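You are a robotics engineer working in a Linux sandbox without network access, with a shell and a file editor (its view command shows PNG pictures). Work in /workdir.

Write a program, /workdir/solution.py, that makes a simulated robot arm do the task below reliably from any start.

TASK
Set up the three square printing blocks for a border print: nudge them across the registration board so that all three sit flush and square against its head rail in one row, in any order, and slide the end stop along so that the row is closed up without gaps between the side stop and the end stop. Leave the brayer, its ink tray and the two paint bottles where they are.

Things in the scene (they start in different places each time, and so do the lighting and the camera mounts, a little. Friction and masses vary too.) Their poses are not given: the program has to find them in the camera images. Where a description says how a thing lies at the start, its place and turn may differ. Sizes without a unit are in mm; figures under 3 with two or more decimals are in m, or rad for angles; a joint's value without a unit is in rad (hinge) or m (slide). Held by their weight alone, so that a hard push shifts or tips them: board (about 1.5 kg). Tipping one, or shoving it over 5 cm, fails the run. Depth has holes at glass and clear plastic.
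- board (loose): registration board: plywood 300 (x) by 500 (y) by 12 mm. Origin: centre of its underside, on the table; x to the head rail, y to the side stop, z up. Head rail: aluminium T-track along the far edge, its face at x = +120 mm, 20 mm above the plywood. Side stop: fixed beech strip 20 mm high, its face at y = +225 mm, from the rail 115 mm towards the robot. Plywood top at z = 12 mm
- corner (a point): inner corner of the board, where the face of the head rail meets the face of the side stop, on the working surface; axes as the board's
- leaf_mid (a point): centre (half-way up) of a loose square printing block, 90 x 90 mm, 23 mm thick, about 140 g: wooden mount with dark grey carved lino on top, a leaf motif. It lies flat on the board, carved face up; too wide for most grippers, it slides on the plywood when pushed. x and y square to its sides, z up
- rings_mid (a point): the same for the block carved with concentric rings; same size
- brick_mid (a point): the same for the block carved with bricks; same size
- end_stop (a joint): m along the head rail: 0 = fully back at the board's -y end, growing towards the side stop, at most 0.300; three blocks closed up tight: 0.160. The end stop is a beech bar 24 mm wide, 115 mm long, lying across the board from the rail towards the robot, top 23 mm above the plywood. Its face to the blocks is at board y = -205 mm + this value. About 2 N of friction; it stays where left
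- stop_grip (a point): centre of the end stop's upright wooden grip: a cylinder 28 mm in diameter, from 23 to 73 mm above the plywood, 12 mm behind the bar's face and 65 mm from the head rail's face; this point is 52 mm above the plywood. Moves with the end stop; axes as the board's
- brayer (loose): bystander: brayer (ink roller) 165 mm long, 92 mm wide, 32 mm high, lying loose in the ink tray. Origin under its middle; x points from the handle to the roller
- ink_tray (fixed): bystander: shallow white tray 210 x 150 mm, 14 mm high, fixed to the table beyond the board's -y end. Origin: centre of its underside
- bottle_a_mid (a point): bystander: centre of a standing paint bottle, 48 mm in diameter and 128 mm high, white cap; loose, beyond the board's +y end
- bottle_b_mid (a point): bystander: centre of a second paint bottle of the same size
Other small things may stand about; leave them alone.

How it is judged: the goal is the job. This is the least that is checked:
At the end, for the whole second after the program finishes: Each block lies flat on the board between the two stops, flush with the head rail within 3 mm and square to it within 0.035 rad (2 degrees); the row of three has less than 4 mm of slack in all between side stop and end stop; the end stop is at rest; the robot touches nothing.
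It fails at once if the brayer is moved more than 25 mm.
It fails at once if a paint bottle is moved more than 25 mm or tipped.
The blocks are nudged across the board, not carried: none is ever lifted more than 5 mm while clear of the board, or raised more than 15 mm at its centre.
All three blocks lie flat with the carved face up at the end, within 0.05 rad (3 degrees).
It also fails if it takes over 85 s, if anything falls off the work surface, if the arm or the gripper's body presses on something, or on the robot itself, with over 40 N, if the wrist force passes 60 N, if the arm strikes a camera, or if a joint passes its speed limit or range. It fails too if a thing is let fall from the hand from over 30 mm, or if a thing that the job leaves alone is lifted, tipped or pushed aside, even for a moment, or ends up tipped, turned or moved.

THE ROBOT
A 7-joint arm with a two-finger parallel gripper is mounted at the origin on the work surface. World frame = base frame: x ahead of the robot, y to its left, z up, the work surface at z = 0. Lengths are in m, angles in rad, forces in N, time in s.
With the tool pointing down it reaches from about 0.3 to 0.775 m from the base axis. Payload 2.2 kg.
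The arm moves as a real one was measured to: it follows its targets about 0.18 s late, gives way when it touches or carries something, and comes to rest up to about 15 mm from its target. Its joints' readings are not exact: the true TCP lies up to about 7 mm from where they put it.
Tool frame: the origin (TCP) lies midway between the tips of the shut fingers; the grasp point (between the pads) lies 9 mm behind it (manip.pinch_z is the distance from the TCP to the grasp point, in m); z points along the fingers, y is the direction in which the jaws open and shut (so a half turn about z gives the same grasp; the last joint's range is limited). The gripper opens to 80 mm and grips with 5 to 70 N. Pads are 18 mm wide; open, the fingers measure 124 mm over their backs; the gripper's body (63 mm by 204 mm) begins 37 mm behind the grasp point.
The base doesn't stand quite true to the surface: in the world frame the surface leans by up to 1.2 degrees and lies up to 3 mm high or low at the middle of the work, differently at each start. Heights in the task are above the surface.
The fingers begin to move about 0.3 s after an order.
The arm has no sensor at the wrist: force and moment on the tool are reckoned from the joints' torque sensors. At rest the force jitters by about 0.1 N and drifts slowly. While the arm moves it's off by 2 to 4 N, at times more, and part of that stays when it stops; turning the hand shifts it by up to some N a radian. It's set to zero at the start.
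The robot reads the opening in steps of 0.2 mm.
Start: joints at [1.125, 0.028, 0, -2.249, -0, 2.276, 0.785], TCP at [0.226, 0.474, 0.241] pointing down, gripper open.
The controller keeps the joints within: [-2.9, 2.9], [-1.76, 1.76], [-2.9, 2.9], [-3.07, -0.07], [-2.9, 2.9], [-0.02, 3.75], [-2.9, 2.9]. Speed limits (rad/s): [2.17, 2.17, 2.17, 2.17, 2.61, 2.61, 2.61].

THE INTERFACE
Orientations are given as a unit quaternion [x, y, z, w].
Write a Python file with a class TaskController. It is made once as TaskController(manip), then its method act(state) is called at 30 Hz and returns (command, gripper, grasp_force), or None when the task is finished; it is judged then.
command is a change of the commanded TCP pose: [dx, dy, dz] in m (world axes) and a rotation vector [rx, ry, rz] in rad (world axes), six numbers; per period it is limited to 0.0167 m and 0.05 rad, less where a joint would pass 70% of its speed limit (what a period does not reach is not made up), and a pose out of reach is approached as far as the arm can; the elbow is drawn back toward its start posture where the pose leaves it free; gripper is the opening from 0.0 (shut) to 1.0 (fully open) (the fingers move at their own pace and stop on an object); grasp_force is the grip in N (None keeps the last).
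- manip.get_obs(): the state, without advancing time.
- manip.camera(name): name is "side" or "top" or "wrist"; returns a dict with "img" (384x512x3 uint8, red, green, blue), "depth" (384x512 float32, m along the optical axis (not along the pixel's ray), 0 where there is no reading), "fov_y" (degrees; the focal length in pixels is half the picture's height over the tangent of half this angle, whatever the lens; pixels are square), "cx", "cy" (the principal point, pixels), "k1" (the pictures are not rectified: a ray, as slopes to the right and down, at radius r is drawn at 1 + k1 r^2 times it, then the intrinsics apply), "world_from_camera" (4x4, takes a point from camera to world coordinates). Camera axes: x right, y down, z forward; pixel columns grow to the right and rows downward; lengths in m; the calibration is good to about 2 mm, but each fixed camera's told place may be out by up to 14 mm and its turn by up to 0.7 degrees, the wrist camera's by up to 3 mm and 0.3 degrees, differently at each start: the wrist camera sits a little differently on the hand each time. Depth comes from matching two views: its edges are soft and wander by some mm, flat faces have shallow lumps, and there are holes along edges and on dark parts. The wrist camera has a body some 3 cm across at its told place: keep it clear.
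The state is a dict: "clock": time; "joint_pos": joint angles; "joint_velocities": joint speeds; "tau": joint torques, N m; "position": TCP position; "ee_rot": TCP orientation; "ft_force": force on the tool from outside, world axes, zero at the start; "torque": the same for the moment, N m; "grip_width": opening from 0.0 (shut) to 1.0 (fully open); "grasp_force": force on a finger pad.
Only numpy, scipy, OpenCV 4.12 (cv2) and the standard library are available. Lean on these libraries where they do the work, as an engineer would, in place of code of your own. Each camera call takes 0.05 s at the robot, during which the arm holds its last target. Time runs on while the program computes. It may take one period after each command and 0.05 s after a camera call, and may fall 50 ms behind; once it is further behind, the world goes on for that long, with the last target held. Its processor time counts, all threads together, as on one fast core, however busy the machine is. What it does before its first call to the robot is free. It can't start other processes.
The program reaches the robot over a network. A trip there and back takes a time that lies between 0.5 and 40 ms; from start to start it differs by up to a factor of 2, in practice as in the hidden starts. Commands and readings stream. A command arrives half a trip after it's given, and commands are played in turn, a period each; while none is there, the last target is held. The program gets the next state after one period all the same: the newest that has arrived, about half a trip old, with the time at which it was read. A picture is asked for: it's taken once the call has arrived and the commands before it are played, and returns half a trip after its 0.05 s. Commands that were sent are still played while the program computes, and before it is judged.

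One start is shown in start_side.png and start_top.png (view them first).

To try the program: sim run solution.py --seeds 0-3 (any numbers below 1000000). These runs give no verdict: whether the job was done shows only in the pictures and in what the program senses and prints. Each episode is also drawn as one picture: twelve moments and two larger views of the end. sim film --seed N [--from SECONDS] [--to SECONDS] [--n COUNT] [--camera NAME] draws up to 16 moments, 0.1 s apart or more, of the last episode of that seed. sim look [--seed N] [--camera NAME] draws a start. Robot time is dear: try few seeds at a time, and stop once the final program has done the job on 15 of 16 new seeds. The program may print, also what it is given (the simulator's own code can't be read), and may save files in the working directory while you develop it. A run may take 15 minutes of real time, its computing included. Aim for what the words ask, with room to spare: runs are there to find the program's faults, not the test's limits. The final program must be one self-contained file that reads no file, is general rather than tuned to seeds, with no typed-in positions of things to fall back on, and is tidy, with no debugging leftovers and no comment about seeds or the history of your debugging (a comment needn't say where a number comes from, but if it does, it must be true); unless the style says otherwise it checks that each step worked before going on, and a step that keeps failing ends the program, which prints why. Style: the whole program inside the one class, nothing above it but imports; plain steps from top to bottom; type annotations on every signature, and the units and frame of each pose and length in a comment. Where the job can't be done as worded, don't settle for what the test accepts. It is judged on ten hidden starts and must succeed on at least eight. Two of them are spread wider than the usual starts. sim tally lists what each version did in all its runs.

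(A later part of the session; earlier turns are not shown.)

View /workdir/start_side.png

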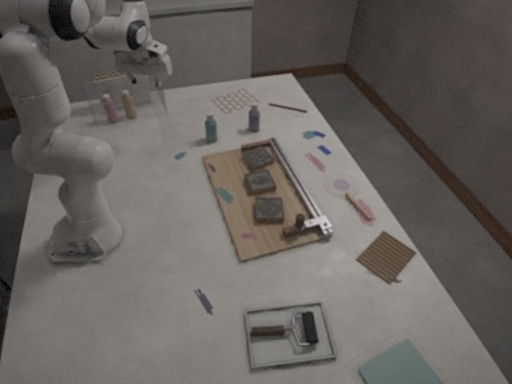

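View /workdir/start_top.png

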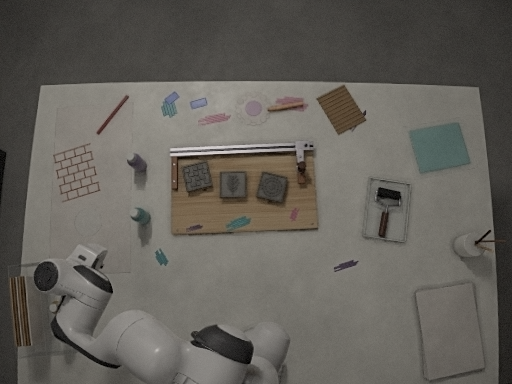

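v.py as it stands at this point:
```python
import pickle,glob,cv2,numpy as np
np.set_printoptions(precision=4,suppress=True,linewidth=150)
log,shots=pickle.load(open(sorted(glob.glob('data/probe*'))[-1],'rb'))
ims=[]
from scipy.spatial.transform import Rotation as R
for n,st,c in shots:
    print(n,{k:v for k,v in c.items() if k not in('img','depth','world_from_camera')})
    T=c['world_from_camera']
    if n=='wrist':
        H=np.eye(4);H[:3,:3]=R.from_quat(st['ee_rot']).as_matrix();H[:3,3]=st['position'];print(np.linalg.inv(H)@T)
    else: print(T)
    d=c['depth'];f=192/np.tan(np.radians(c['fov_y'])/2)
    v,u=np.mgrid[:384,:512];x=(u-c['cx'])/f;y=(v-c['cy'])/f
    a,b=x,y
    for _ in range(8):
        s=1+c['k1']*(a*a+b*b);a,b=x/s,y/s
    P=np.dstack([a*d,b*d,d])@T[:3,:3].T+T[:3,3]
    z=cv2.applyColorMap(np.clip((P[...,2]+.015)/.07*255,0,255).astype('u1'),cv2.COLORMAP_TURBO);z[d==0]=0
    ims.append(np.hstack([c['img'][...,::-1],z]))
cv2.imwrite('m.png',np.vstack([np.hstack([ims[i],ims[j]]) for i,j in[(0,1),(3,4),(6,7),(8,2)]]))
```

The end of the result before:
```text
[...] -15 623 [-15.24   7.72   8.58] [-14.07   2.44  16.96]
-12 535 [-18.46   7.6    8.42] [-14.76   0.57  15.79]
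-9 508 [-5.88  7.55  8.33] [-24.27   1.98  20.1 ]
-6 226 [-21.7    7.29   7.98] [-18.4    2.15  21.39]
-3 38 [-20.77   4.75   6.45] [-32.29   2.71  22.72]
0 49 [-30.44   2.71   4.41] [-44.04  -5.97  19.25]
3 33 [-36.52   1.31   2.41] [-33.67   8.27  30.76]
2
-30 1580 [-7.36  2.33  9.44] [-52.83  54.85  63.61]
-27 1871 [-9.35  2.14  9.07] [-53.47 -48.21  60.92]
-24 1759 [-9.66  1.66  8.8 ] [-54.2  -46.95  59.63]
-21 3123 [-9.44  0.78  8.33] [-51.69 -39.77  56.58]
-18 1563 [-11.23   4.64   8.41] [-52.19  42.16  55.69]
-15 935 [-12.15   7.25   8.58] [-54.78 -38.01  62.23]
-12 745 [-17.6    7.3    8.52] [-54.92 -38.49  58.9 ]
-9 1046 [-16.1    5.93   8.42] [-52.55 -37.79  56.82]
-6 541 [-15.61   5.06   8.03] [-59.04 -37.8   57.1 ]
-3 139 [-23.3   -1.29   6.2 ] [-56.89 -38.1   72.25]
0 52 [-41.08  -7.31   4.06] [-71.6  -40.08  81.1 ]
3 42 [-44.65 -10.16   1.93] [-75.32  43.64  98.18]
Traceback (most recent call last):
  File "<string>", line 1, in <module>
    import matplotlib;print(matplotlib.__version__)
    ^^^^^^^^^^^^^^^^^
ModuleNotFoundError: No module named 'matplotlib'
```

```bash
cd /workdir; for s in $(seq 20 49); do sim look --seed $s --camera top >/dev/null; done; python3 -c "
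import cv2,numpy as np
ims=[cv2.imread(f'pics/look_{i}.png') for i in range(20,50)]
ims=[cv2.resize(i[110:280,110:370],None,fx=1.45,fy=1.45,interpolation=cv2.INTER_CUBIC) for i in ims]
cv2.imwrite('m.png',np.vstack([np.hstack(ims[k*5:k*5+5]) for k in range(6)]))"
```

View /workdir/m.png

```text
[ WARN:0@0.267] global loadsave.cpp:275 findDecoder imread_('pics/look_43.png'): can't open/read file: check file path/integrity
[ WARN:0@0.267] global loadsave.cpp:275 findDecoder imread_('pics/look_44.png'): can't open/read file: check file path/integrity
[ WARN:0@0.267] global loadsave.cpp:275 findDecoder imread_('pics/look_45.png'): can't open/read file: check file path/integrity
[ WARN:0@0.267] global loadsave.cpp:275 findDecoder imread_('pics/look_46.png'): can't open/read file: check file path/integrity
[ WARN:0@0.267] global loadsave.cpp:275 findDecoder imread_('pics/look_47.png'): can't open/read file: check file path/integrity
[ WARN:0@0.267] global loadsave.cpp:275 findDecoder imread_('pics/look_48.png'): can't open/read file: check file path/integrity
[ WARN:0@0.267] global loadsave.cpp:275 findDecoder imread_('pics/look_49.png'): can't open/read file: check file path/integrity
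Traceback (most recent call last):
  File "<string>", line 4, in <module>
    ims=[cv2.resize(i[110:280,110:370],None,fx=1.45,fy=1.45,interpolation=cv2.INTER_CUBIC) for i in ims]
                    ~^^^^^^^^^^^^^^^^^
TypeError: 'NoneType' object is not subscriptable
```

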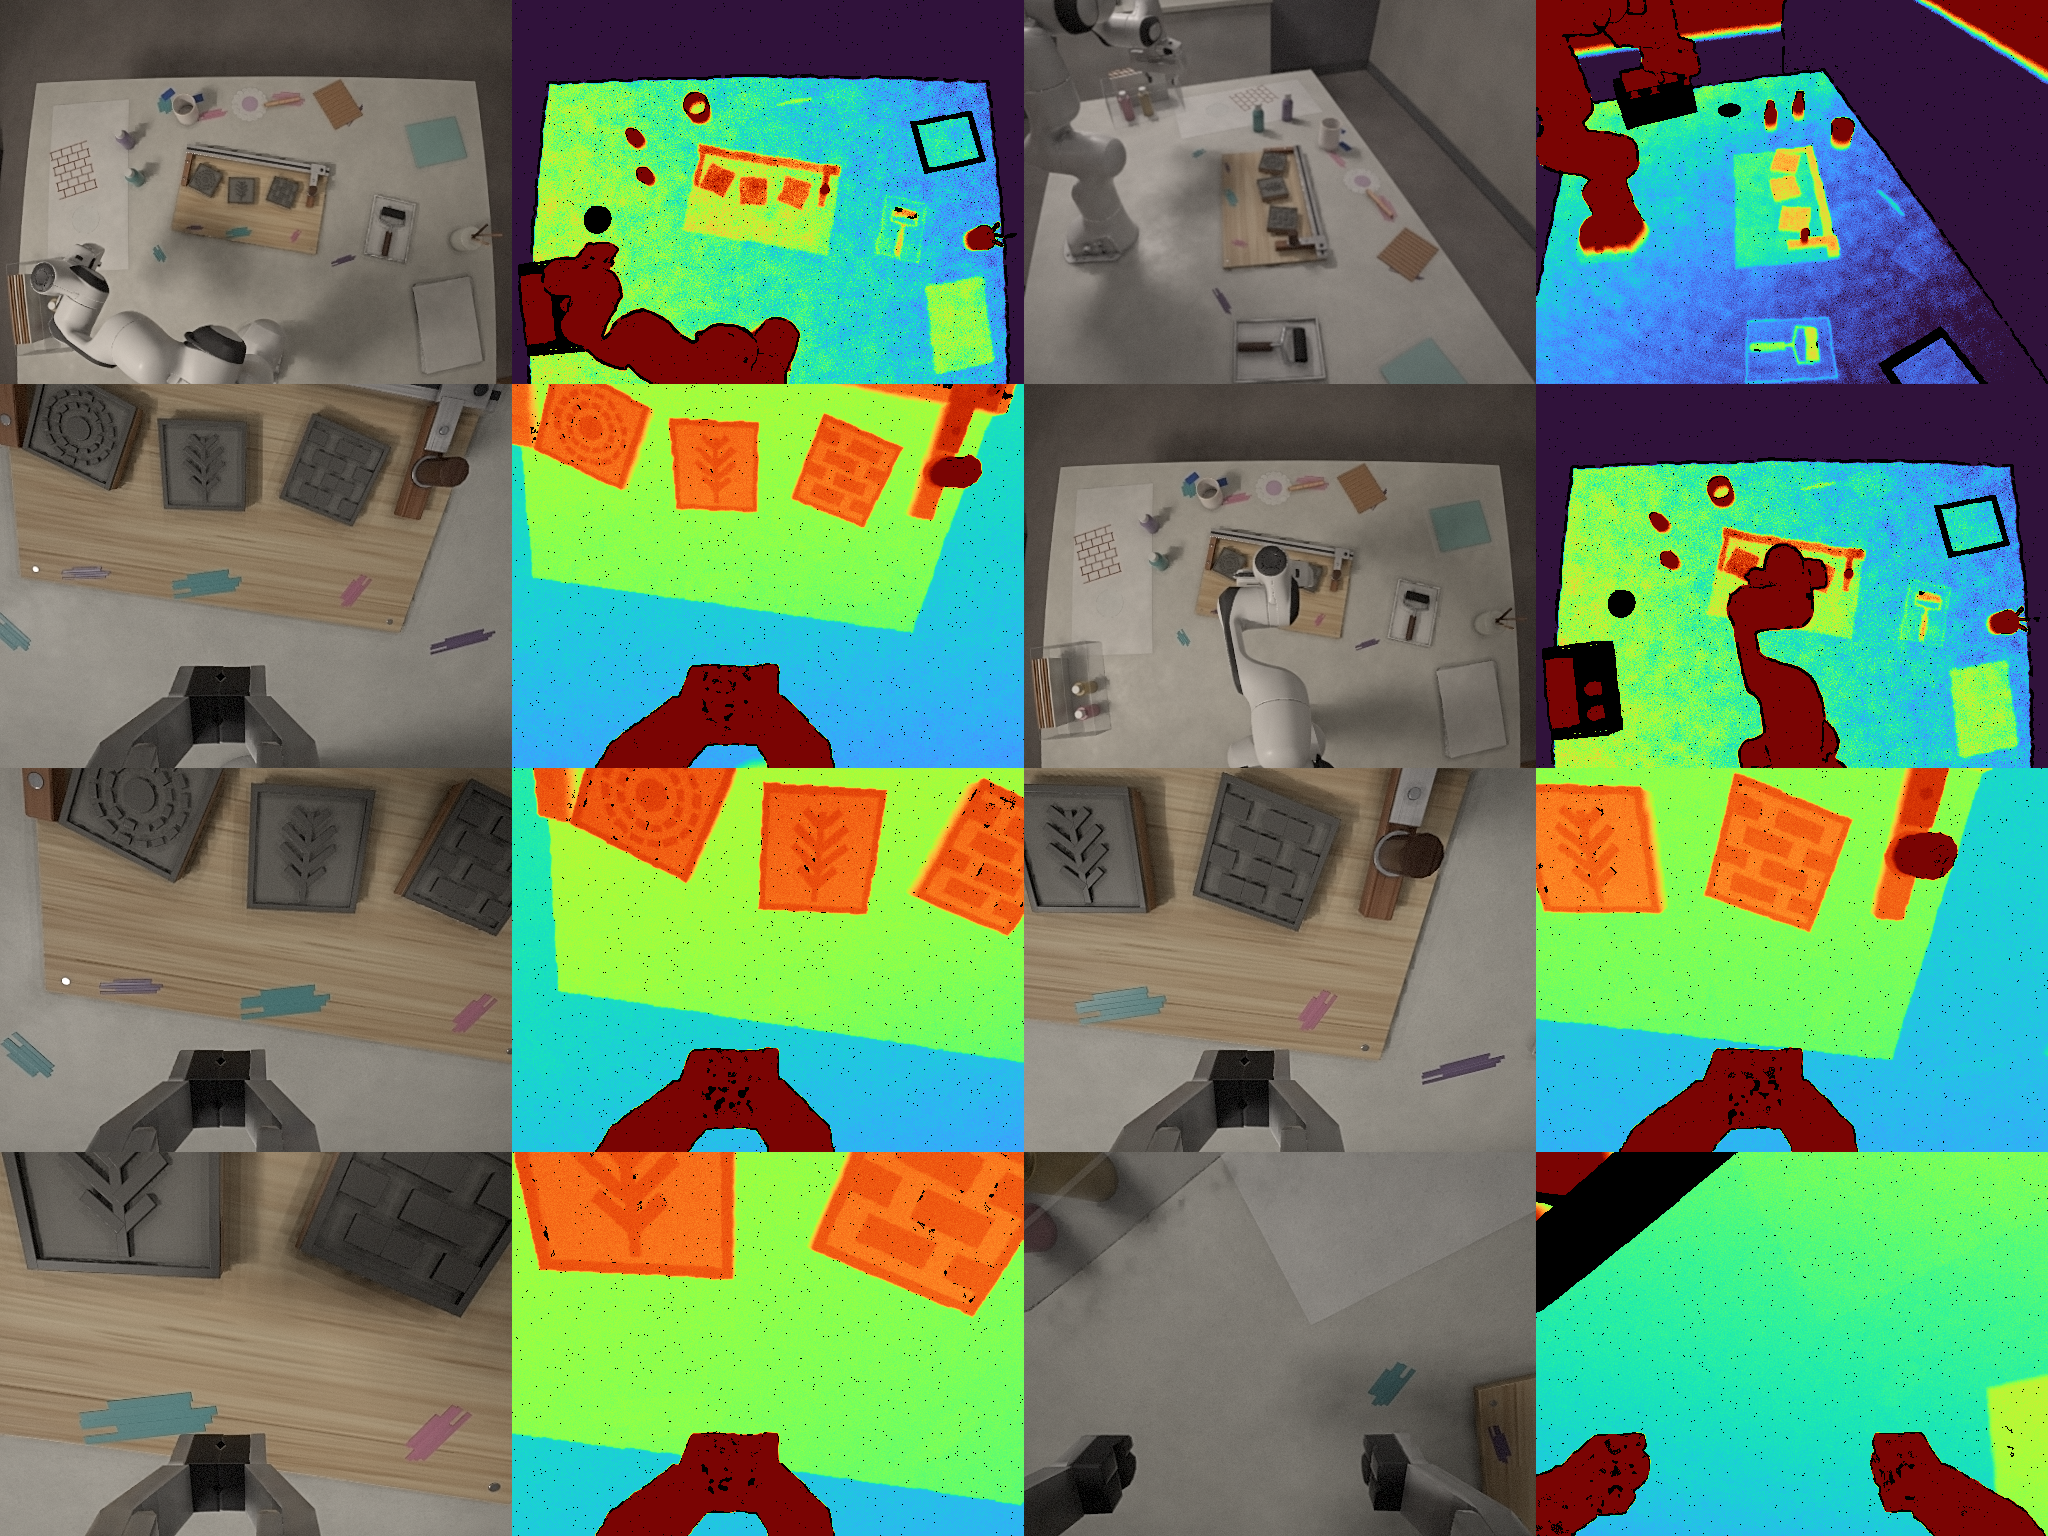

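```bash
cd /workdir; sim look --seed 43 --camera top; sim tally; python3 -c "
import cv2,numpy as np
ims=[cv2.imread(f'pics/look_{i}.png') for i in range(13,43)]
ims=[cv2.resize(i[110:280,110:370],None,fx=1.45,fy=1.45,interpolation=cv2.INTER_CUBIC) for i in ims]
cv2.imwrite('m.png',np.vstack([np.hstack(ims[k*5:k*5+5]) for k in range(6)]))"
```

View /workdir/m.png

```text
picture: /workdir/pics/look_43.png
version 1, probe.py: 1 runs, on seeds 0; peak wrist force 1 N, highest fall 0 mm, largest shift of a thing to be left alone 0 mm
The program as it stands hasn't run.
```

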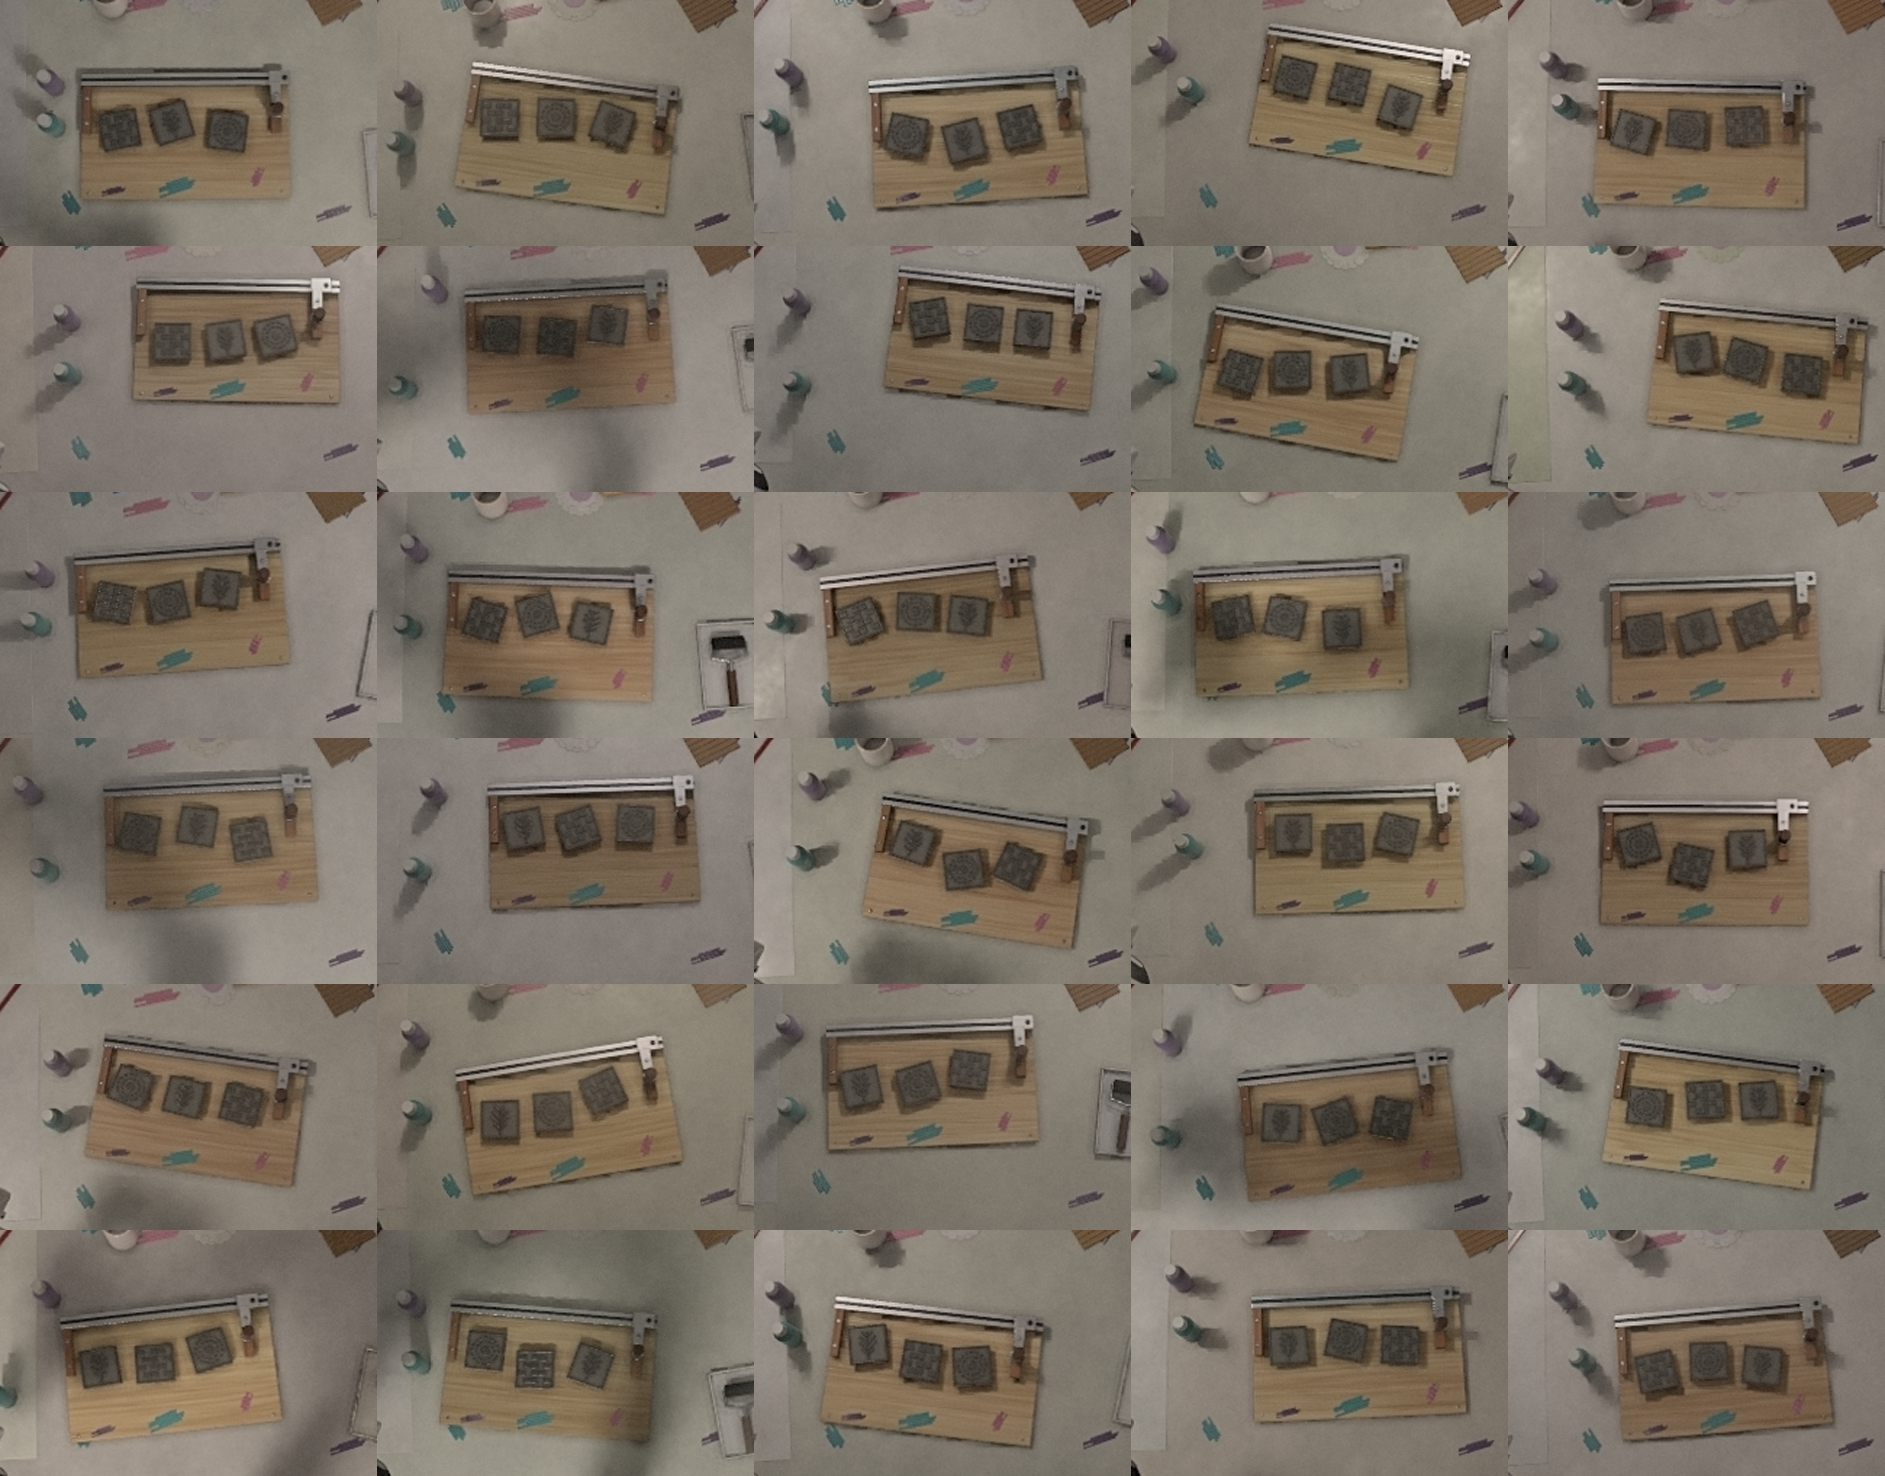

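```bash
cd /workdir; cat > solution.py <<'E'
from collections import deque
from typing import Any, Generator, Optional

import cv2
import numpy as np
from scipy.optimize import least_squares
from scipy.spatial.transform import Rotation


class TaskController:
    """Pushes three printing blocks to the head rail, then closes the row with the end stop.

    Lengths are in m, angles in rad, forces in N and times in s. Frames:
      world: the robot's base frame.
      board: origin in the middle of the plywood's top, x to the head rail, y to the side stop, z up.
      tool:  origin at the TCP, z along the fingers, y along the jaws' travel, wrist camera on +x.
    A planar pose is (x, y, yaw) in the board frame.
    """

    class StepFailed(Exception):
        """A step could not be done; the message says why."""

    Steps = Generator[np.ndarray, None, Any]  # yields one command per period

    # The board and the things on it (m, board frame)
    BOARD_HALF_X, BOARD_HALF_Y, PLYWOOD = 0.150, 0.250, 0.012
    RAIL_X, RAIL_TOP = 0.120, 0.020
    SIDE_STOP_Y, STOPS_NEAR_X = 0.225, 0.005
    BAR_WIDTH, BAR_TOP = 0.024, 0.023
    GRIP_X, GRIP_BEHIND, GRIP_RADIUS, GRIP_TOP = 0.055, 0.012, 0.014, 0.073
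    BLOCK_HALF, BLOCK_TOP = 0.045, 0.023
    CLOSED_Y = SIDE_STOP_Y - 6 * BLOCK_HALF  # the end stop's face with the row tight

    # The hand (m, tool frame)
    FINGER_HALF_X, FINGER_THICK_Y = 0.009, 0.013
    BODY_HALF_X, BODY_HALF_Y = 0.032, 0.102
    FORK_OPENING, FULL_OPENING = 0.036, 0.080

    # Where the TCP works (m, board frame)
    SURVEY_AT = (-0.025, 0.014, 0.270)
    SURVEY_TILT = 0.33  # rad; makes the wrist camera look straight down
    BLOCK_PUSH_Z, GRIP_PUSH_Z = 0.010, 0.050
    HOVER = 0.042  # above the pushing height
    STANDOFF = 0.014  # between the fingers and what they are about to push
    CLEARANCE = 0.010  # between the hand's body and anything tall

    # Motion
    PERIOD = 1 / 30  # s
    LAG_PERIODS = 6  # how late the arm follows
    TRAVEL_SPEED, TURN_SPEED = 0.22, 0.85  # m/s and rad/s, averaged over a move
    PUSH_SPEED, TOUCH_SPEED = 0.050, 0.012  # m/s
    FORCE_LIMIT = 12.0  # N, rise along a push that ends it

    # What counts as done, and when to give up
    GAP_OK, SLACK_OK = 0.0017, 0.002  # m
    YAW_OK = 0.022  # rad
    TRIES = 4
    LAST_START = 71.0  # s; a push begun later might not end in time

    def __init__(self, manip: Any) -> None:
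        self.manip = manip
        self.state: dict = {}
        self.steps = self.do_job()
        self.opening = self.FORK_OPENING  # m
        # TCP poses (m, world): where it is wanted, lately and now, and what the arm has been told
        self.wanted: deque = deque(maxlen=self.LAG_PERIODS + 1)
        self.told_pos, self.told_rot = np.zeros(3), Rotation.identity()
        self.trim = np.zeros(3)  # m, world; added to the wanted position against joint friction
        # The scene
        self.board = np.eye(4)  # world from board
        self.blocks = np.zeros((3, 3))  # planar poses, from the side stop towards the end stop
        self.stop_y = 0.0  # m, board frame: the end stop's face
        self.tall = np.zeros((0, 2))  # m, board frame: (x, y) of tall things beside the board

    def act(self, state: dict) -> Optional[tuple[np.ndarray, float, float]]:
        self.state = state
        try:
            command = next(self.steps)
        except StopIteration:
            return None
        except self.StepFailed as failure:
            print(f"Stopped at {state['clock']:.1f} s: {failure}")
            return None
        return command, self.opening / self.FULL_OPENING, 20.0

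    # ---------------------------------------------------------------- the job

    def do_job(self) -> Steps:
        self.told_pos = np.array(self.state["position"], float)
        self.told_rot = Rotation.from_quat(self.state["ee_rot"])
        self.wanted.extend([self.told_pos] * self.wanted.maxlen)

        self.find_board_from_above()
        yield from self.survey()
        yield from self.seat_blocks()
        for _ in range(self.TRIES):
            if self.stop_y > self.CLOSED_Y - self.SLACK_OK:
                break
            yield from self.slide_end_stop()
            yield from self.survey()
            yield from self.seat_blocks()
        if self.stop_y <= self.CLOSED_Y - self.SLACK_OK:
            raise self.StepFailed(f"the row keeps {1e3 * (self.CLOSED_Y - self.stop_y):.1f} mm of slack")
        print("Done: the blocks are flush with the rail and the row is closed.")

    def seat_blocks(self) -> Steps:
        """Pushes blocks, the one nearest the rail first, until all are seen flush and square."""
        pushes = [0, 0, 0]
        while loose := [i for i in range(3) if not self.is_seated(self.blocks[i])]:
            index = max(loose, key=lambda i: self.blocks[i, 0])
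            if pushes[index] == self.TRIES:
                raise self.StepFailed(f"block {index + 1} from the side stop will not sit against the rail")
            pushes[index] += 1
            yield from self.push_block(index)
            yield from self.survey()

    def is_seated(self, block: np.ndarray) -> bool:
        return self.RAIL_X - self.BLOCK_HALF - block[0] < self.GAP_OK and abs(block[2]) < self.YAW_OK

    def push_block(self, index: int) -> Steps:
        """Pushes a block towards the rail.

        Two parted fingers square the block as it goes, but the hand's body then lies along the rail.
        Where a bottle or the stop's grip is in its way, the hand is turned and pushes with shut fingers.
        """
        x, y, yaw = self.blocks[index]
        rear_x = self.corners(self.blocks[index])[:, 0].min()
        seated_rear_x = self.RAIL_X - 2 * self.BLOCK_HALF
        # Aimed half-way to the middle of the rear face, the block turns square without drifting sideways.
        fork_y = y - 0.5 * self.BLOCK_HALF * np.sin(yaw)
        lanes = fork_y - np.sign(y) * np.array([0.0, 0.004, 0.008])
        reaches = [min(self.fork_reach(lane), seated_rear_x) for lane in lanes]
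        reach = max(reaches)
        if reach == seated_rear_x or reach > rear_x + 0.012:
            self.opening, turn, tip = self.FORK_OPENING, 0.0, self.FINGER_HALF_X
            lane = lanes[reaches.index(reach)]
        else:
            # One contact turns the block square if it pushes on the side that lags.
            self.opening, turn, tip, reach = 0.0, np.pi / 2, self.FINGER_THICK_Y, seated_rear_x
            lane = y + np.clip(0.15 * yaw, -0.025, 0.025)
            grip_side = self.stop_y - self.GRIP_BEHIND + self.GRIP_RADIUS
            lane = max(lane, grip_side + self.BODY_HALF_X + 1.5 * self.CLEARANCE)

        corners = np.vstack([self.corners(block) for block in self.blocks])
        in_lane = corners[abs(corners[:, 1] - lane) < self.BLOCK_HALF - 0.005]
        start_x = in_lane[:, 0].min(initial=rear_x) - self.STANDOFF - tip
        start = np.array([start_x, lane, self.BLOCK_PUSH_Z])
        end = np.array([reach - tip, lane + self.sidestep(index, reach - rear_x), self.BLOCK_PUSH_Z])
        yield from self.push(start, end, turn, until_firm=reach == seated_rear_x)

    def fork_reach(self, lane: float) -> float:
        """How far (m, board x) parted fingers can push along y = lane with the hand's body still clear."""
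        around = np.linspace(0, 2 * np.pi, 24)
        grip = [self.GRIP_X, self.stop_y - self.GRIP_BEHIND] + self.GRIP_RADIUS * np.c_[np.cos(around), np.sin(around)]
        things = np.vstack([grip, self.tall])
        in_way = things[abs(things[:, 1] - lane) < self.BODY_HALF_Y + self.CLEARANCE]
        return in_way[:, 0].min(initial=np.inf) - self.CLEARANCE - self.BODY_HALF_X + self.FINGER_HALF_X

    def sidestep(self, index: int, distance: float) -> float:
        """The shift (m, board y) over a push of this distance that lets a block pass what lies ahead."""
        x, y, _ = self.blocks[index]
        low, high = self.stop_y, self.SIDE_STOP_Y
        for other in self.blocks[self.blocks[:, 0] > x]:
            if other[1] < y:
                low = max(low, self.corners(other)[:, 1].max())
            else:
                high = min(high, self.corners(other)[:, 1].min())
        room = min(self.BLOCK_HALF + 0.005, (high - low) / 2)
        limit = 0.25 * max(distance, 0.0)
        return float(np.clip(np.clip(y, low + room, high - room) - y, -limit, limit))

    def slide_end_stop(self) -> Steps:
        """Pushes the stop's grip from behind with shut fingers, so that its bar sweeps the row together."""
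        self.opening = 0.0
        behind = self.GRIP_BEHIND + self.GRIP_RADIUS + self.FINGER_HALF_X  # m from the bar's face to the TCP
        start = np.array([self.GRIP_X, self.stop_y - behind - self.STANDOFF, self.GRIP_PUSH_Z])
        end = np.array([self.GRIP_X, self.CLOSED_Y - behind, self.GRIP_PUSH_Z])
        yield from self.push(start, end, np.pi / 2, until_firm=True)

    def push(self, start: np.ndarray, end: np.ndarray, turn: float, until_firm: bool) -> Steps:
        """Comes down at start, pushes to end (TCP, m, board frame) and withdraws; turn is the hand's yaw."""
        if self.state["clock"] > self.LAST_START:
            raise self.StepFailed("no time is left for another push")
        up = np.array([0.0, 0.0, self.HOVER])
        yield from self.move(start + up, turn)
        yield from self.settle(0.003)
        self.register_close_up()
        yield from self.move(start, turn, speed=0.06)
        yield from self.settle(0.002)
        yield from self.stroke(end, until_firm)
        clear = self.to_board(self.state["position"]) - 0.018 * (end - start) / np.linalg.norm(end - start)
        yield from self.move(clear, turn, speed=0.07)
        yield from self.move(clear + up, turn, speed=0.12)

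    def survey(self) -> Steps:
        """Measures the board, the end stop and the blocks with the wrist camera from above."""
        yield from self.move(np.array(self.SURVEY_AT), 0.0, self.SURVEY_TILT)
        for attempt in range(self.TRIES):
            yield from self.settle(np.inf)
            try:
                view = self.take_view("wrist")
                self.measure_board(view)
                self.measure_end_stop(view)
                self.measure_blocks(view)
                return
            except self.StepFailed:
                if attempt == self.TRIES - 1:
                    raise

    # ---------------------------------------------------------------- motion

    def command(self, position: np.ndarray, rotation: Rotation, trim_axes: Optional[np.ndarray] = None) -> np.ndarray:
        """One period's command towards a TCP pose (world). trim_axes (3x3) picks the errors to work off."""
        self.wanted.append(position)
        if trim_axes is not None:
            error = trim_axes @ (self.wanted[0] - self.state["position"])
            self.trim = np.clip(self.trim + 3.0 * self.PERIOD * error, -0.02, 0.02)
        step = np.r_[position + self.trim - self.told_pos, (rotation * self.told_rot.inv()).as_rotvec()]
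        self.told_pos, self.told_rot = position + self.trim, rotation
        return step

    def move(self, target: np.ndarray, turn: float, tilt: float = 0.0, speed: float = TRAVEL_SPEED) -> Steps:
        """Moves the TCP straight to target (m, board frame): fingers down, then tilted forward and turned."""
        from_pos, from_rot = self.wanted[-1], self.told_rot
        shift = self.to_world(target) - from_pos
        to_rot = Rotation.from_matrix(self.board[:3, :3]) * Rotation.from_euler("xyz", [np.pi, -tilt, turn])
        swing = (to_rot * from_rot.inv()).as_rotvec()
        duration = max(np.linalg.norm(shift) / speed, np.linalg.norm(swing) / self.TURN_SPEED, 0.2)
        for phase in np.linspace(0, 1, int(duration / self.PERIOD) + 2)[1:]:
            share = phase * phase * (3 - 2 * phase)
            yield self.command(from_pos + share * shift, Rotation.from_rotvec(share * swing) * from_rot)

    def settle(self, tolerance: float) -> Steps:
        """Waits, for a limited time, until the TCP rests within tolerance (m) of where it is wanted."""
        for period in range(45):
            before = np.array(self.state["position"])
            off = np.linalg.norm(self.wanted[-1] - before) > tolerance
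            arrived = period >= self.LAG_PERIODS + 2
            yield self.command(self.wanted[-1], self.told_rot, np.eye(3) if arrived and off else None)
            if arrived and not off and np.linalg.norm(self.state["position"] - before) < 0.004 * self.PERIOD:
                return

    def stroke(self, end: np.ndarray, until_firm: bool) -> Steps:
        """Pushes the TCP straight to end (m, board frame), slowing down for the last stretch.

        With until_firm it may go a little further, until something holds it. The force reading is too
        rough to feel that before the board slides, so it is told from the arm falling behind its command.
        """
        origin, goal = self.wanted[-1], self.to_world(end)
        length = np.linalg.norm(goal - origin)
        along = (goal - origin) / length
        across = np.eye(3) - np.outer(along, along)
        force_at_rest = self.state["ft_force"] @ along
        overrun = 0.006 if until_firm else -0.003  # m
        ordered, speed = 0.0, 0.0  # m along the stroke, m/s
        recent: deque = deque(maxlen=7)  # m along the stroke, as measured
        while ordered < length + 0.030:
            done = (self.state["position"] - origin) @ along
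            recent.append(done)
            pace = (recent[-1] - recent[0]) / ((recent.maxlen - 1) * self.PERIOD)
            held = done > 0.008 and pace < 0.35 * self.TOUCH_SPEED
            pressed = force_at_rest - self.state["ft_force"] @ along > self.FORCE_LIMIT
            if held or pressed or done > length + overrun:
                return
            cruise = np.clip(1.8 * (length - done - 0.006), self.TOUCH_SPEED, self.PUSH_SPEED)
            speed = min(cruise, speed + 0.15 * self.PERIOD)
            ordered += speed * self.PERIOD
            yield self.command(origin + ordered * along, self.told_rot, across)

    # ---------------------------------------------------------------- finding things

    def find_board_from_above(self) -> None:
        """A rough board frame, and the tall things beside the board, from the top camera."""
        view = self.take_view("top")
        points = view["points"][::3, ::3].reshape(-1, 3)
        in_reach = (points[:, 0] > 0.2) & (points[:, 0] < 0.8) & (abs(points[:, 1]) < 0.6)
        self.level_board(points[in_reach], (0.05, 0.015, 0.008, 0.005))
        self.board[:3, 3] += self.PLYWOOD * self.board[:3, 2]

        cell = 0.004
        xs, ys = np.arange(0.1, 0.95, cell), np.arange(-0.6, 0.6, cell)
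        heights = self.plan_view(view, xs, ys, 0.0)
        raised = np.where(heights < 0.1, np.clip(1 + 2 * heights / self.PLYWOOD, -1, 1), 0)
        half_size = (self.BOARD_HALF_X, self.BOARD_HALF_Y)
        pose, score = self.match_rectangle(raised, xs, ys, half_size, 0.030, np.arange(-0.7, 0.71, 0.035))
        if score < 0.4:
            raise self.StepFailed("the top camera does not show the board")
        self.shift_board(pose)

        points = self.to_board(view["points"])
        tall = (points[..., 2] > 0.04) & (points[..., 2] < 0.2) & (abs(points[..., 1]) > self.BOARD_HALF_Y)
        tall = cv2.morphologyEx(tall.astype(np.uint8), cv2.MORPH_OPEN, np.ones((2, 2), np.uint8)) > 0
        self.tall = points[tall][:, :2]

    def measure_board(self, view: dict) -> None:
        self.level_to_plywood(view)
        outline = self.box_edges(np.zeros(3), self.BOARD_HALF_X, self.BOARD_HALF_Y, 0.0, -self.PLYWOOD)
        self.shift_board(self.fit_edges(view, outline, 0.045, "the board"))
        for _ in range(2):
            self.shift_board(self.fit_edges(view, self.board_edges(), 0.006, "the board"))

    def measure_end_stop(self, view: dict) -> None:
        xs = self.GRIP_X + np.arange(-0.02, 0.02, 0.001)
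        ys = np.arange(-self.BOARD_HALF_Y, self.SIDE_STOP_Y, 0.001)
        _, columns = np.nonzero(abs(self.plan_view(view, xs, ys, self.GRIP_TOP) - self.GRIP_TOP) < 0.01)
        if len(columns) < 200:
            raise self.StepFailed("the end stop's grip is not to be seen")
        self.stop_y = np.median(ys[columns]) + self.GRIP_BEHIND
        self.stop_y += self.fit_edges(view, self.bar_edges(), 0.006, "the end stop", free=(0, 1, 0))[1]

    def measure_blocks(self, view: dict) -> None:
        cell = 0.002
        xs, ys = np.arange(-0.17, 0.17, cell), np.arange(-0.27, 0.27, cell)
        raised = abs(self.plan_view(view, xs, ys, self.BLOCK_TOP) - self.BLOCK_TOP) < 0.009
        raised &= (xs < self.RAIL_X)[:, None] & (ys > self.stop_y) & (ys < self.SIDE_STOP_Y)
        unclaimed = np.where(raised, 1.0, -1.0)
        half_size, yaws = (self.BLOCK_HALF, self.BLOCK_HALF), np.arange(-11, 12) * 0.07
        blocks = []
        for _ in range(3):
            pose, score = self.match_rectangle(unclaimed, xs, ys, half_size, 0.006, yaws, band=self.BLOCK_HALF)
            if score < 0.6:
                raise self.StepFailed(f"only {len(blocks)} of the three blocks can be seen")
            for _ in range(2):
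                pose += self.fit_edges(view, self.block_edges(pose), 0.006, "a block", pivot=pose[:2])
            outline = (self.corners(pose) - [xs[0], ys[0]]) / cell
            cv2.fillConvexPoly(unclaimed, np.round(outline[:, ::-1]).astype(np.int32), -1.0)
            blocks.append(pose)
        self.blocks = np.array(sorted(blocks, key=lambda pose: -pose[1]))

    def register_close_up(self) -> None:
        """Corrects the board frame from just above a push, as the arm's errors change with its posture."""
        view = self.take_view("wrist")
        self.level_to_plywood(view)
        edges = np.vstack([self.board_edges(), self.bar_edges(), *map(self.block_edges, self.blocks)])
        self.shift_board(self.fit_edges(view, edges, 0.010, "the board from close up", free=(1, 1, 0)))

    # ---------------------------------------------------------------- models of the edges
    # An edge sample is a row (x, y, outward normal x, y, height inside, height outside): m, board frame.

    def edge(self, start: Any, end: Any, top: float, foot: float) -> np.ndarray:
        """Samples of a step that falls away to the right of the line from start to end."""
        run = np.subtract(end, start)
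        length = np.linalg.norm(run)
        places = np.linspace(start, end, int(length / 0.002) + 1)
        return np.c_[places, np.tile([run[1] / length, -run[0] / length, top, foot], (len(places), 1))]

    def box_edges(self, pose: np.ndarray, half_x: float, half_y: float, top: float, foot: float) -> np.ndarray:
        """Samples of a rectangle's sides, short of the corners, which the depth picture rounds off."""
        corners = self.corners(pose, half_x, half_y)
        sides = zip(corners, np.roll(corners, -1, axis=0))
        return np.vstack([self.edge(start, end, top, foot)[2:-2] for start, end in sides])

    def block_edges(self, pose: np.ndarray) -> np.ndarray:
        return self.box_edges(pose, self.BLOCK_HALF, self.BLOCK_HALF, self.BLOCK_TOP, 0.0)

    def board_edges(self) -> np.ndarray:
        x, y, near = self.BOARD_HALF_X - 0.005, self.BOARD_HALF_Y - 0.005, self.STOPS_NEAR_X
        return np.vstack([
            self.edge((-self.BOARD_HALF_X, y), (-self.BOARD_HALF_X, -y), 0.0, -self.PLYWOOD),
            self.edge((0.0, self.BOARD_HALF_Y), (-x, self.BOARD_HALF_Y), 0.0, -self.PLYWOOD),
            self.edge((-x, -self.BOARD_HALF_Y), (0.0, -self.BOARD_HALF_Y), 0.0, -self.PLYWOOD),
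            self.edge((self.BOARD_HALF_X, -y), (self.BOARD_HALF_X, y), self.RAIL_TOP, -self.PLYWOOD),
            self.edge((self.RAIL_X, self.SIDE_STOP_Y), (self.RAIL_X, -y), self.RAIL_TOP, 0.0),
            self.edge((near + 0.003, self.SIDE_STOP_Y), (self.RAIL_X, self.SIDE_STOP_Y), self.RAIL_TOP, 0.0),
        ])

    def bar_edges(self) -> np.ndarray:
        """Both sides of the end stop's near end, which sticks out behind the blocks."""
        near, far, back = self.STOPS_NEAR_X + 0.003, self.STOPS_NEAR_X + 0.022, self.stop_y - self.BAR_WIDTH
        return np.vstack([
            self.edge((far, self.stop_y), (near, self.stop_y), self.BAR_TOP, 0.0),
            self.edge((near, back), (far + 0.008, back), self.BAR_TOP, 0.0),
        ])

    def corners(self, pose: np.ndarray, half_x: float = BLOCK_HALF, half_y: float = BLOCK_HALF) -> np.ndarray:
        """A rectangle's corners (m), anticlockwise, at a planar pose; a block's by default."""
        cos, sin = np.cos(pose[2]), np.sin(pose[2])
        square = np.array([[-1, -1], [1, -1], [1, 1], [-1, 1]]) * [half_x, half_y]
        return square @ [[cos, sin], [-sin, cos]] + pose[:2]

    # ---------------------------------------------------------------- measuring in depth pictures

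    def take_view(self, name: str) -> dict:
        """A camera's picture, with its "lens" matrix and "points" (m, world; NaN without a reading)."""
        view = dict(self.manip.camera(name))
        depth = cv2.medianBlur(view["depth"], 3)
        rows, columns = depth.shape
        focal = rows / 2 / np.tan(np.radians(view["fov_y"]) / 2)
        view["lens"] = np.array([[focal, 0, view["cx"]], [0, focal, view["cy"]], [0, 0, 1]])
        slopes, _ = cv2.initInverseRectificationMap(
            view["lens"], np.array([view["k1"], 0, 0, 0]), None, np.eye(3), (columns, rows), cv2.CV_32FC2)
        depth = np.where(depth > 0, depth, np.nan)[..., None]
        view["points"] = cv2.transform(np.dstack([slopes * depth, depth]), view["world_from_camera"][:3])
        return view

    def heights_seen(self, view: dict, places: np.ndarray) -> np.ndarray:
        """The heights (m, board z) in the pixels at which a grid of places (m, board frame) is drawn."""
        seen = cv2.transform(places, (np.linalg.inv(view["world_from_camera"]) @ self.board)[:3])
        slopes = seen[..., :2] / seen[..., 2:]
        bent = slopes * (1 + view["k1"] * (slopes**2).sum(axis=-1, keepdims=True))
        pixels = cv2.transform(bent, view["lens"][:2]).astype(np.float32)
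        heights = cv2.transform(view["points"], np.linalg.inv(self.board)[2:3])
        return cv2.remap(heights, pixels, None, cv2.INTER_LINEAR, borderValue=np.nan)

    def plan_view(self, view: dict, xs: np.ndarray, ys: np.ndarray, z: float) -> np.ndarray:
        """A map of heights over xs (rows) and ys (columns), true to scale at height z (m, board frame)."""
        x, y = np.meshgrid(xs, ys, indexing="ij")
        return self.heights_seen(view, np.dstack([x, y, np.full_like(x, z)]))

    def match_rectangle(self, raised: np.ndarray, xs: np.ndarray, ys: np.ndarray, half_size: tuple[float, float],
                        rim: float, yaws: np.ndarray, band: float = 0.06) -> tuple[np.ndarray, float]:
        """The planar pose and score (1 at best) of a rectangle in a map that is +1 where raised, else -1.

        It has to be raised for a band (m) inside its outline and low for a rim (m) outside.
        """
        cell = xs[1] - xs[0]
        bounds = np.max([abs(self.corners(np.array([0, 0, yaw]), *half_size)).max(axis=0) for yaw in yaws], axis=0)
        rows, columns = ((bounds + rim) / cell).astype(int)
        x, y = np.mgrid[-rows:rows + 1, -columns:columns + 1] * cell
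        padded = np.pad(raised.astype(np.float32), ((rows, rows), (columns, columns)))
        best_pose, best_score = np.zeros(3), -np.inf
        for yaw in yaws:
            cos, sin = np.cos(yaw), np.sin(yaw)
            outside = np.maximum(abs(cos * x + sin * y) - half_size[0], abs(cos * y - sin * x) - half_size[1])
            template = np.select([outside < -band, outside < 0, outside < rim], [0, 1, -1], 0).astype(np.float32)
            scores = cv2.matchTemplate(padded, template / abs(template).sum(), cv2.TM_CCORR)
            _, score, _, (column, row) = cv2.minMaxLoc(scores)
            if score > best_score:
                best_pose, best_score = np.array([xs[row], ys[column], yaw]), score
        return best_pose, best_score

    def edge_offsets(self, view: dict, edges: np.ndarray, reach: float) -> np.ndarray:
        """How far (m) outwards from each edge sample its step is seen, within reach; NaN if it is not."""
        places, normals, top, middle = edges[:, :2], edges[:, 2:4], edges[:, 4], edges[:, 4:].mean(axis=1)
        # A side that faces the camera is seen half-way up; one that faces away ends at its top.
        camera = self.to_board(view["world_from_camera"][:3, 3])
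        z = np.where(((camera[:2] - places) * normals).sum(axis=1) > 0, middle, top)
        offsets = np.arange(-reach, reach, 0.00025)
        lines = np.c_[places, z][:, None] + offsets[:, None] * np.c_[normals, 0 * z][:, None]
        heights = self.heights_seen(view, lines)
        falls = (heights[:, :-1] > middle[:, None]) & (heights[:, 1:] <= middle[:, None])
        between = (offsets[:-1] + offsets[1:]) / 2
        nearest = between[np.where(falls, abs(between), np.inf).argmin(axis=1)]
        hidden = (heights > self.BLOCK_TOP + 0.012).any(axis=1)  # by the fingers or the grip
        return np.where(falls.any(axis=1) & ~hidden, nearest, np.nan)

    def fit_edges(self, view: dict, edges: np.ndarray, reach: float, what: str,
                  free: tuple[int, int, int] = (1, 1, 1), pivot: Any = (0.0, 0.0)) -> np.ndarray:
        """The small planar shift, turning about pivot (m, board frame), that lays edges on the picture."""
        offsets = self.edge_offsets(view, edges, reach)
        seen = np.isfinite(offsets)
        if seen.sum() < 10:
            raise self.StepFailed(f"the edges of {what} are not to be seen")
        arms, normals = edges[seen, :2] - pivot, edges[seen, 2:4]
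        effect = np.c_[normals, arms[:, 0] * normals[:, 1] - arms[:, 1] * normals[:, 0]] * free
        # A weak pull towards no shift holds whatever the visible edges leave open.
        effect, offsets = np.vstack([effect, np.diag([0.3, 0.3, 0.01])]), np.r_[offsets[seen], 0, 0, 0]
        return least_squares(lambda shift: effect @ shift - offsets, np.zeros(3), lambda shift: effect.copy(),
                             loss="soft_l1", f_scale=0.0007, gtol=1e-12).x

    # ---------------------------------------------------------------- the board frame

    def level_to_plywood(self, view: dict) -> None:
        points = self.to_board(view["points"][::4, ::4].reshape(-1, 3))
        inner = (abs(points[:, :2]) < [self.BOARD_HALF_X - 0.035, self.BOARD_HALF_Y - 0.015]).all(axis=1)
        points = points[inner & (abs(points[:, 2]) < 0.05)]
        if len(points) < 300:
            raise self.StepFailed("the wrist camera does not see the plywood")
        plywood_z = np.percentile(points[:, 2], 20)  # all else on the board stands higher
        self.board[:3, 3] += plywood_z * self.board[:3, 2]
        self.level_board(self.to_world(points - [0, 0, plywood_z]), (0.007, 0.004, 0.002))

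    def level_board(self, points: np.ndarray, bands: tuple[float, ...]) -> None:
        """Lays the board frame's xy plane on the points (m, world) within ever narrower bands (m) of it."""
        for band in bands:
            local = self.to_board(points)
            local = local[abs(local[:, 2]) < band]
            if len(local) < 100:
                raise self.StepFailed("no flat surface is to be seen")
            slope_x, slope_y, z = np.linalg.lstsq(np.c_[local[:, :2], np.ones(len(local))], local[:, 2])[0]
            self.move_board([0.0, 0.0, z], [slope_y, -slope_x, 0.0])

    def shift_board(self, pose: np.ndarray) -> None:
        self.move_board([pose[0], pose[1], 0.0], [0.0, 0.0, pose[2]])

    def move_board(self, shift: list[float], turn: list[float]) -> None:
        """Moves the board frame by a shift (m) and a rotation vector (rad), both in its own axes."""
        change = np.eye(4)
        change[:3, :3], change[:3, 3] = Rotation.from_rotvec(turn).as_matrix(), shift
        self.board = self.board @ change

    def to_world(self, points: np.ndarray) -> np.ndarray:
        return points @ self.board[:3, :3].T + self.board[:3, 3]

    def to_board(self, points: np.ndarray) -> np.ndarray:
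        return (points - self.board[:3, 3]) @ self.board[:3, :3]
E
cat > devtail.py <<'E'

import pickle, time
Base=TaskController
class TaskController(Base):
    def __init__(s,m):
        np.set_printoptions(precision=1,suppress=True,linewidth=170)
        super().__init__(m); s.log=[]; s.shots=[]; s.phase='';s.strokes=[]
    def act(s,st):
        r=super().act(st)
        s.log.append((s.phase,dict(st),s.wanted[-1].copy(),s.trim.copy(),s.board.copy()))
        if r is None: pickle.dump((s.log,s.shots,s.strokes),open(f'data/run_{time.time():.2f}_{s.log[0][4][0,3]*1e3:.0f}.pkl','wb'))
        return r
    def take_view(s,n):
        v=super().take_view(n); s.shots.append((n,s.state['clock'],{k:x for k,x in v.items() if k not in('points','lens')},s.board.copy(),s.blocks.copy(),s.stop_y)); return v
    def bp(s): return np.r_[s.board[:3,3]*1e3,np.degrees(np.arctan2(s.board[1,0],s.board[0,0]))]
    def survey(s):
        s.phase='survey'
        yield from super().survey()
        b=s.blocks
        print(f"{s.state['clock']:.1f} board",s.bp(),'gap',(.075-b[:,0])*1e3,'y',b[:,1]*1e3,'yaw',np.degrees(b[:,2]),f'slack {(s.CLOSED_Y-s.stop_y)*1e3:.1f}')
    def register_close_up(s):
        a=s.board.copy(); p=s.to_board(s.state['position']); super().register_close_up(); s.reg=(s.to_board(s.state['position'])-p)*1e3
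    def stroke(s,end,firm):
        s.phase='stroke';i=len(s.log);t=s.state['clock'];f=s.state['ft_force']
        yield from super().stroke(end,firm)
        s.strokes.append((i,len(s.log),end,firm))
        z=[s.to_board(l[1]['position'])[2]*1e3 for l in s.log[i:]]
        print(f"   stroke {t:.1f}-{s.state['clock']:.1f} open {s.opening} firm {firm} reg",s.reg,'end err',(s.to_board(s.state['position'])-end)*1e3,'dF',s.state['ft_force']-f,f'z {min(z):.1f}..{max(z):.1f}')
        s.phase='after'
E
cat > off.py <<'E'
import pickle,glob,numpy as np,time,cv2
from solution import TaskController as T
np.set_printoptions(precision=2,suppress=True,linewidth=170)
log,shots=pickle.load(open(sorted(glob.glob('data/probe*'))[-1],'rb'))
class M:
    def camera(s,n): return shots[0 if n=='top' else 3][2]
c=T(M());t=time.process_time();c.find_board_from_above();print(c.board*[1,1,1,1e3],time.process_time()-t,len(c.tall))
t=time.process_time();v=c.take_view('wrist');print(time.process_time()-t);c.measure_board(v);print(c.board*[1,1,1,1e3]);c.measure_end_stop(v);print(time.process_time()-t);c.measure_blocks(v);print(c.stop_y*1e3,c.blocks*[1e3,1e3,57.3],time.process_time()-t)
E
python3 off.py
```

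```text
[[   0.98    0.17    0.    504.03]
 [  -0.17    0.98   -0.01   15.9 ]
 [  -0.01    0.01    1.     22.41]
 [   0.      0.      0.   1000.  ]] 0.2877263699999997 3128
0.07815573400000009
[[   0.98    0.17   -0.01  497.26]
 [  -0.17    0.98   -0.      7.03]
 [   0.01    0.      1.     18.88]
 [   0.      0.      0.   1000.  ]]
0.20371526899999992
-188.16585658071722 [[  34.52  164.12  -17.05]
 [  19.36   36.39    7.85]
 [  36.31 -102.54  -11.31]] 0.373107944
```

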